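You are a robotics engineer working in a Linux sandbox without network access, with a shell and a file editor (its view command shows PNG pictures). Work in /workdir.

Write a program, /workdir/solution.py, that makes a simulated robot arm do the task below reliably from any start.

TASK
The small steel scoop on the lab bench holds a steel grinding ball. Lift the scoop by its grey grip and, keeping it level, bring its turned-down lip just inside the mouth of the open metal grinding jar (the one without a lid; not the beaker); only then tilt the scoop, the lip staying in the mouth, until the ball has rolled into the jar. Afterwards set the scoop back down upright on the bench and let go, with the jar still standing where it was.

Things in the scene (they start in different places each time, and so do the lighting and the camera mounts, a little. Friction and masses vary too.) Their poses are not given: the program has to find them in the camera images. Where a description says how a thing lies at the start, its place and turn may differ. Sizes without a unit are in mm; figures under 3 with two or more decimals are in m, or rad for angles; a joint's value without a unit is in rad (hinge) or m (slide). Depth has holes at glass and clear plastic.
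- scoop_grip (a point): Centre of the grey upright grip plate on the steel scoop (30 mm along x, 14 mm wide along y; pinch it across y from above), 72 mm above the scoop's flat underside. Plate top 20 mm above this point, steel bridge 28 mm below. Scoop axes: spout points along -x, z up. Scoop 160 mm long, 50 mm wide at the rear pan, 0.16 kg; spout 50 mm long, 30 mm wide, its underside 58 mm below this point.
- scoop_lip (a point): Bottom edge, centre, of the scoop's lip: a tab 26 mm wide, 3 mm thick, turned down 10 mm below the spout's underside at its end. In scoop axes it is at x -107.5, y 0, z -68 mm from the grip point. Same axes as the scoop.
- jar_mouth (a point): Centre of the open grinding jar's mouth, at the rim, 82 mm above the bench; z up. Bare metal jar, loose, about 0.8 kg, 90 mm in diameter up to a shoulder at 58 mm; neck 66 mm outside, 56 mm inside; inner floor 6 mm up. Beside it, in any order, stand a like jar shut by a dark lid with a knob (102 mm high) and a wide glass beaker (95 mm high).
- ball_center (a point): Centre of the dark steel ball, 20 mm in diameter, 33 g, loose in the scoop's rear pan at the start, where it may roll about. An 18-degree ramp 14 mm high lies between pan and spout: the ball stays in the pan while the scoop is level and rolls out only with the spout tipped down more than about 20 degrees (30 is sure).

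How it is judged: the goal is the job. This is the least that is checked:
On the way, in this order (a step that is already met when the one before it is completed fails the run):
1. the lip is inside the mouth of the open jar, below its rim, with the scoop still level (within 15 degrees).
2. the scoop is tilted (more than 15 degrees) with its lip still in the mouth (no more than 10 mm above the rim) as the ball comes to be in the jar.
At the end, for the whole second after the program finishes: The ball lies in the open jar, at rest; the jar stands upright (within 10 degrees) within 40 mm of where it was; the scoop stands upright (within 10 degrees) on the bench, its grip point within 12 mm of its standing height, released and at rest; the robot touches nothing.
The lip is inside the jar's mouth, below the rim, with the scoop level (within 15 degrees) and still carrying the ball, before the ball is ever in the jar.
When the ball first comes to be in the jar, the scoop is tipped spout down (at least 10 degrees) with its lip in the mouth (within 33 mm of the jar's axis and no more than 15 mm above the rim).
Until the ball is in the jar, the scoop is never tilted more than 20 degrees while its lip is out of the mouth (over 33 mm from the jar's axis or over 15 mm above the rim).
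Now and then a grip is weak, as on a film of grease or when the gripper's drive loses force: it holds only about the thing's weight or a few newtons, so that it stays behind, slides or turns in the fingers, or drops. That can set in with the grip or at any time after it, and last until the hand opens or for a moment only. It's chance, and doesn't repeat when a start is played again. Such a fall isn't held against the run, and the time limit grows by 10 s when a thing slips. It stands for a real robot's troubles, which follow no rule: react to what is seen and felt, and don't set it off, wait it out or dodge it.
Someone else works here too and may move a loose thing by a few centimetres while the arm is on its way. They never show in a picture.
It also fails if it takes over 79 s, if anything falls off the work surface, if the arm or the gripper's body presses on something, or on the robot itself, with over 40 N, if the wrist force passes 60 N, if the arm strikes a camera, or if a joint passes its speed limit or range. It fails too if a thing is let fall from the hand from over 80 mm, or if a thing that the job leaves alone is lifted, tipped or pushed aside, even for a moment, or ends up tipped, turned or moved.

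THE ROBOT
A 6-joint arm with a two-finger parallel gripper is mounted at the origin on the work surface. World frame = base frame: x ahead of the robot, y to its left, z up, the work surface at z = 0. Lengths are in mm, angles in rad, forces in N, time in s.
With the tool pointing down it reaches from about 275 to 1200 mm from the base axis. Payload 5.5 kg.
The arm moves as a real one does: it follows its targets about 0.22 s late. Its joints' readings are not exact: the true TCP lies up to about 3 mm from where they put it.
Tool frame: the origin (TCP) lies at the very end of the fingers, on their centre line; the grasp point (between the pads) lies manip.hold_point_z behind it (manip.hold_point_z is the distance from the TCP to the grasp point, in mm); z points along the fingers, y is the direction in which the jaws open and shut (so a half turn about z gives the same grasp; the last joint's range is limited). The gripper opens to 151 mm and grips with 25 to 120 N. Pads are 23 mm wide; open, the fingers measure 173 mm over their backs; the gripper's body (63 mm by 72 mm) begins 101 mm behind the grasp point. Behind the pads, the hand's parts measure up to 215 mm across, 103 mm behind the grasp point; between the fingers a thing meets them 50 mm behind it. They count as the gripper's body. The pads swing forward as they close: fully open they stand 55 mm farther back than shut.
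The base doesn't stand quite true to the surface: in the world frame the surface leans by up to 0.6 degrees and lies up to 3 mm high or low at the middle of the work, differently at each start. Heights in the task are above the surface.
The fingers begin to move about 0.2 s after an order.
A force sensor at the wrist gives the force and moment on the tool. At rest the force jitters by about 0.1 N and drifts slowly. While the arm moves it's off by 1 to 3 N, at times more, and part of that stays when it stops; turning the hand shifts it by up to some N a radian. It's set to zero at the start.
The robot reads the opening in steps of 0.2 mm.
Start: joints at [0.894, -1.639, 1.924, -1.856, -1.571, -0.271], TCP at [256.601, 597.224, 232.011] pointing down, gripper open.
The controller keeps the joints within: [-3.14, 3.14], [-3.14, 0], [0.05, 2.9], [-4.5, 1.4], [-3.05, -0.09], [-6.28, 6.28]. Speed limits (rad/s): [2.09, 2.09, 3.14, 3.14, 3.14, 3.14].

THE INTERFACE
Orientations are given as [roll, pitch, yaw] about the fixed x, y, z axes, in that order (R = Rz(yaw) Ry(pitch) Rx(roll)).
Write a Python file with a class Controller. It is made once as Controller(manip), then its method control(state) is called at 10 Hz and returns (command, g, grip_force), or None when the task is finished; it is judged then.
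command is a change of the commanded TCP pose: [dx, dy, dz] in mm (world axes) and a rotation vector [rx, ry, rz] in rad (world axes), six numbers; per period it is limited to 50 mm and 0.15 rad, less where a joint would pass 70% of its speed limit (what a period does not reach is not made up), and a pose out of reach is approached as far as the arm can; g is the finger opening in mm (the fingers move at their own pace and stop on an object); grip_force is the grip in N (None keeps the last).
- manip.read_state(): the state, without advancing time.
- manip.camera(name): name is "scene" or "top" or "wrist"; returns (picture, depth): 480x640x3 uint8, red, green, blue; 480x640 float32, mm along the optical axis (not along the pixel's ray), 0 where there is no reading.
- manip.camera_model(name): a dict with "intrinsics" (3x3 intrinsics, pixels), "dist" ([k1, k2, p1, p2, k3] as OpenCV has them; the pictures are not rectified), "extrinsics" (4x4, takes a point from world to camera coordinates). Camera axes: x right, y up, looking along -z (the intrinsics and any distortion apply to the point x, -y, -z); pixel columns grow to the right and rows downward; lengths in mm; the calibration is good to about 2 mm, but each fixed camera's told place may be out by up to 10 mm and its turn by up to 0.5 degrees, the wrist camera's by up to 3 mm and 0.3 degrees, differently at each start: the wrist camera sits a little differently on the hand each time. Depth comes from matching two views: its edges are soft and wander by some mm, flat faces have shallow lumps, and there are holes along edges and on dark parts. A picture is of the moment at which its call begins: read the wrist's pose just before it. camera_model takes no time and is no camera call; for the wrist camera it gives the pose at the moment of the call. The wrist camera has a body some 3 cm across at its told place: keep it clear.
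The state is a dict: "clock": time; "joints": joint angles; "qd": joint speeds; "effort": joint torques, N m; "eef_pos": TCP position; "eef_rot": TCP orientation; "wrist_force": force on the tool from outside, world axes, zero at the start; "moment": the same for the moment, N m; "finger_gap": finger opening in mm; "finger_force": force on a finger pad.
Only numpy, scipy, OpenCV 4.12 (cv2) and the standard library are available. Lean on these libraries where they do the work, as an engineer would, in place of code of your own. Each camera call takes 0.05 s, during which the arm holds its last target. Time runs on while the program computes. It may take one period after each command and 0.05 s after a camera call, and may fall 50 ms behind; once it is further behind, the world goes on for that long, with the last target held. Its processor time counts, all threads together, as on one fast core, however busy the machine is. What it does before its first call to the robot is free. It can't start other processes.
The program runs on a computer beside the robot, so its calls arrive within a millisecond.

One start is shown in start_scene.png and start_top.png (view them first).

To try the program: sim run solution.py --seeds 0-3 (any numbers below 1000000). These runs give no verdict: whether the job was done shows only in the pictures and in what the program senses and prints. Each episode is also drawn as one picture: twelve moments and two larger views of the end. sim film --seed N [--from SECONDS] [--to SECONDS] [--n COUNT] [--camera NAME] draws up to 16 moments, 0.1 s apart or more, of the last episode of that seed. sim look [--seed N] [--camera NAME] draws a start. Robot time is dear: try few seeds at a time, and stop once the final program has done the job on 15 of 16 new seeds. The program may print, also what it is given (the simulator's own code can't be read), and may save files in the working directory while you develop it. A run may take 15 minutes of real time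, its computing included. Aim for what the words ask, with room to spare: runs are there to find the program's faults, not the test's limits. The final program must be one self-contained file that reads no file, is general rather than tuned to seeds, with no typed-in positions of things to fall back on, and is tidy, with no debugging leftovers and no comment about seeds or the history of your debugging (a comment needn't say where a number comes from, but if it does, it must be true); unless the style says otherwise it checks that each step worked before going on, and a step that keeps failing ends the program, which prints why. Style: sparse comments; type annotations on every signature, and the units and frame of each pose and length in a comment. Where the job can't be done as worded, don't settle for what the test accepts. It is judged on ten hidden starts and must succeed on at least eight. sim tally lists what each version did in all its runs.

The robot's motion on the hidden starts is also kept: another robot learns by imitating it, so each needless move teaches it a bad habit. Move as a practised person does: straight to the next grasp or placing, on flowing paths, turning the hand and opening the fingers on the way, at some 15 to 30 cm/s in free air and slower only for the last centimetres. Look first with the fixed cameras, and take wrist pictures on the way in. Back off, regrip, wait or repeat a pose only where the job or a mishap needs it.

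View /workdir/start_scene.png

View /workdir/start_top.png

```bash
cd /workdir; ls -la; sim --help; sim run --help; sim look --help; sim film --help; nproc; python3 -c "import cv2,scipy,matplotlib;print(1)"
```

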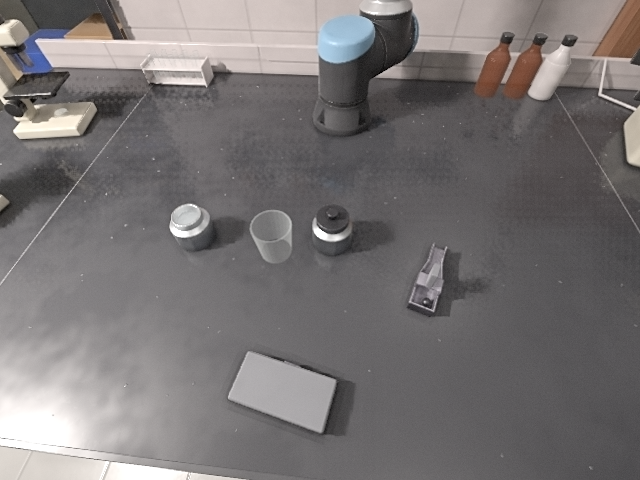

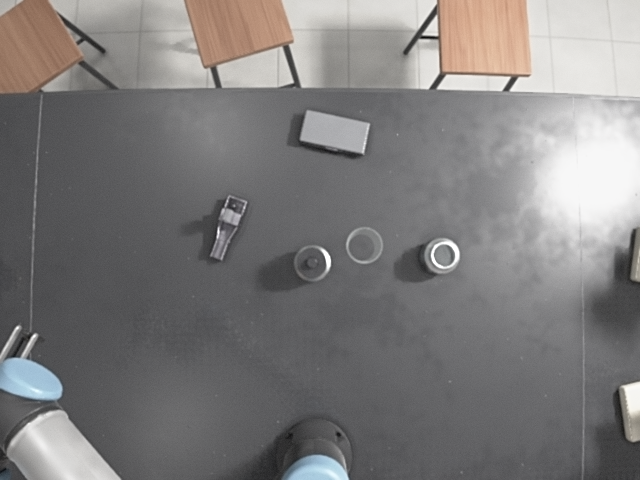

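```text
total 740
drwxr-xr-x  3 agent agent   4096 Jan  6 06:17 .
drwxr-xr-x 23 root  root    4096 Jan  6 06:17 ..
drwxr-xr-x  2 agent agent   4096 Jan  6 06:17 pics
-rw-r--r--  1 agent agent 380740 Jan  1  1970 start_scene.png
-rw-r--r--  1 agent agent 360841 Jan  1  1970 start_top.png
usage: sim [-h] {run,look,film,tally} ...

positional arguments:
  {run,look,film,tally}

options:
  -h, --help            show this help message and exit
usage: sim run [-h] [--seeds SEEDS] [--film] program

positional arguments:
  program

options:
  -h, --help     show this help message and exit
  --seeds SEEDS
  --film
usage: sim look [-h] [--seed SEED] [--camera CAMERA]

options:
  -h, --help       show this help message and exit
  --seed SEED
  --camera CAMERA
usage: sim film [-h] [--seed SEED] [--from START] [--to STOP] [--n N]
                [--camera CAMERA]

options:
  -h, --help       show this help message and exit
  --seed SEED
  --from START
  --to STOP
  --n N
  --camera CAMERA
4
Traceback (most recent call last):
  File "<string>", line 1, in <module>
    import cv2,scipy,matplotlib;print(1)
    ^^^^^^^^^^^^^^^^^^^^^^^^^^^
ModuleNotFoundError: No module named 'matplotlib'
```

```bash
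cd /workdir; mkdir -p d; cat > grab.py <<'E'
import numpy as np, pickle, time, os
class Controller:
    def __init__(s, m):
        s.m=m
        print([a for a in dir(m) if not a.startswith('_')], m.hold_point_z)
    def control(s, st):
        d={'st':st}
        for n in ('scene','top','wrist'):
            d[n]=(s.m.camera_model(n),)+tuple(s.m.camera(n))
        k=len([f for f in os.listdir('d') if f.startswith('g')])
        pickle.dump(d,open(f'd/g{time.time_ns()}.pk','wb'))
        np.set_printoptions(precision=3,suppress=True)
        print(st); print({n:d[n][0] for n in ('scene','top','wrist')})
        return None
E
sim run grab.py --seeds 0; sim run grab.py --seeds 1-7 | grep -i -E "seed|episode"; ls d pics; sim tally
```

```text
seed 0: ran (1.45 s)
  peaks (forces smoothed over 0.04 s; joint_speed as a share of its limit): {'wrist_N': 0.05, 'joint_speed': 0.0}
  printed:
    ['Unreachable', 'camera', 'camera_model', 'hold_point_z', 'read_state'] 18.0
    {'clock': 0.0, 'joints': array([ 0.894, -1.639,  1.924, -1.856, -1.571, -0.271]), 'qd': array([ 0.001, -0.   , -0.001, -0.   , -0.001, -0.   ]), 'effort': array([ -0.007, -40.325, -47.161,  -4.531,  -0.025,   0.003]), 'eef_pos': array([256.6  , 597.215, 232.004]), 'eef_rot': array([3.142, 0.   , 1.165]), 'wrist_force': array([0., 0., 0.]), 'moment': array([-0.   , -0.001,  0.001]), 'finger_force': 0.0, 'finger_gap': 150.72}
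    {'scene': {'intrinsics': array([[318.491,   0.   , 321.969],
           [  0.   , 318.491, 239.865],
           [  0.   ,   0.   ,   1.   ]]), 'dist': array([-0.015,  0.   ,  0.   ,  0.   ,  0.   ]), 'extrinsics': array([[   -0.119,     0.993,     0.015,    85.195],
           [   -0.777,    -0.102,     0.621,   361.097],
           [    0.618,     0.062,     0.783, -1081.815],
           [    0.   ,     0.   ,     0.   ,     1.   ]])}, 'top': {'intrinsics': array([[509.806,   0.   , 324.963],
           [  0.   , 509.806, 239.013],
           [  0.   ,   0.   ,   1.   ]]), 'dist': array([-0.112,  0.   ,  0.   ,  0.   ,  0.   ]), 'extrinsics': array([[    0.008,    -1.   ,    -0.006,   -21.799],
           [    0.996,     0.008,     0.084,  -545.798],
           [   -0.084,    -0.007,     0.996, -1280.187],
           [    0.   ,     0.   ,     0.   ,     1.   ]])}, 'wrist': {'intrinsics': array([[473.997,   0.   , 320.77 ],
           [  0.   , 473.997, 236.064],
           [  0.   ,   0.   ,   1.   ]]), 'dist': array([0.037, 0.   , 0.   , 0.   , 0.   ]), 'extrinsics': array([[   0.919,   -0.394,    0.001,  -14.43 ],
           [   0.369,    0.859,   -0.354, -537.139],
           [   0.139,    0.326,    0.935, -691.647],
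           [   0.   ,    0.   ,    0.   ,    1.   ]])}}
1 run
seed 1: ran (1.45 s)
seed 2: ran (1.45 s)
seed 3: ran (1.45 s)
seed 4: ran (1.45 s)
seed 5: ran (1.45 s)
seed 6: ran (1.45 s)
seed 7: ran (1.45 s)
d:
g1799216270034005044.pk
g1799216281414759439.pk
g1799216281695408026.pk
g1799216281830891015.pk
g1799216281951374801.pk
g1799216290594236170.pk
g1799216290616666120.pk
g1799216291493310800.pk

pics:
version 1, grab.py: 8 runs, on seeds 0-7; peak wrist force 0 N, highest fall 0 mm, largest shift of a thing to be left alone 0 mm
The program as it stands hasn't run.
```

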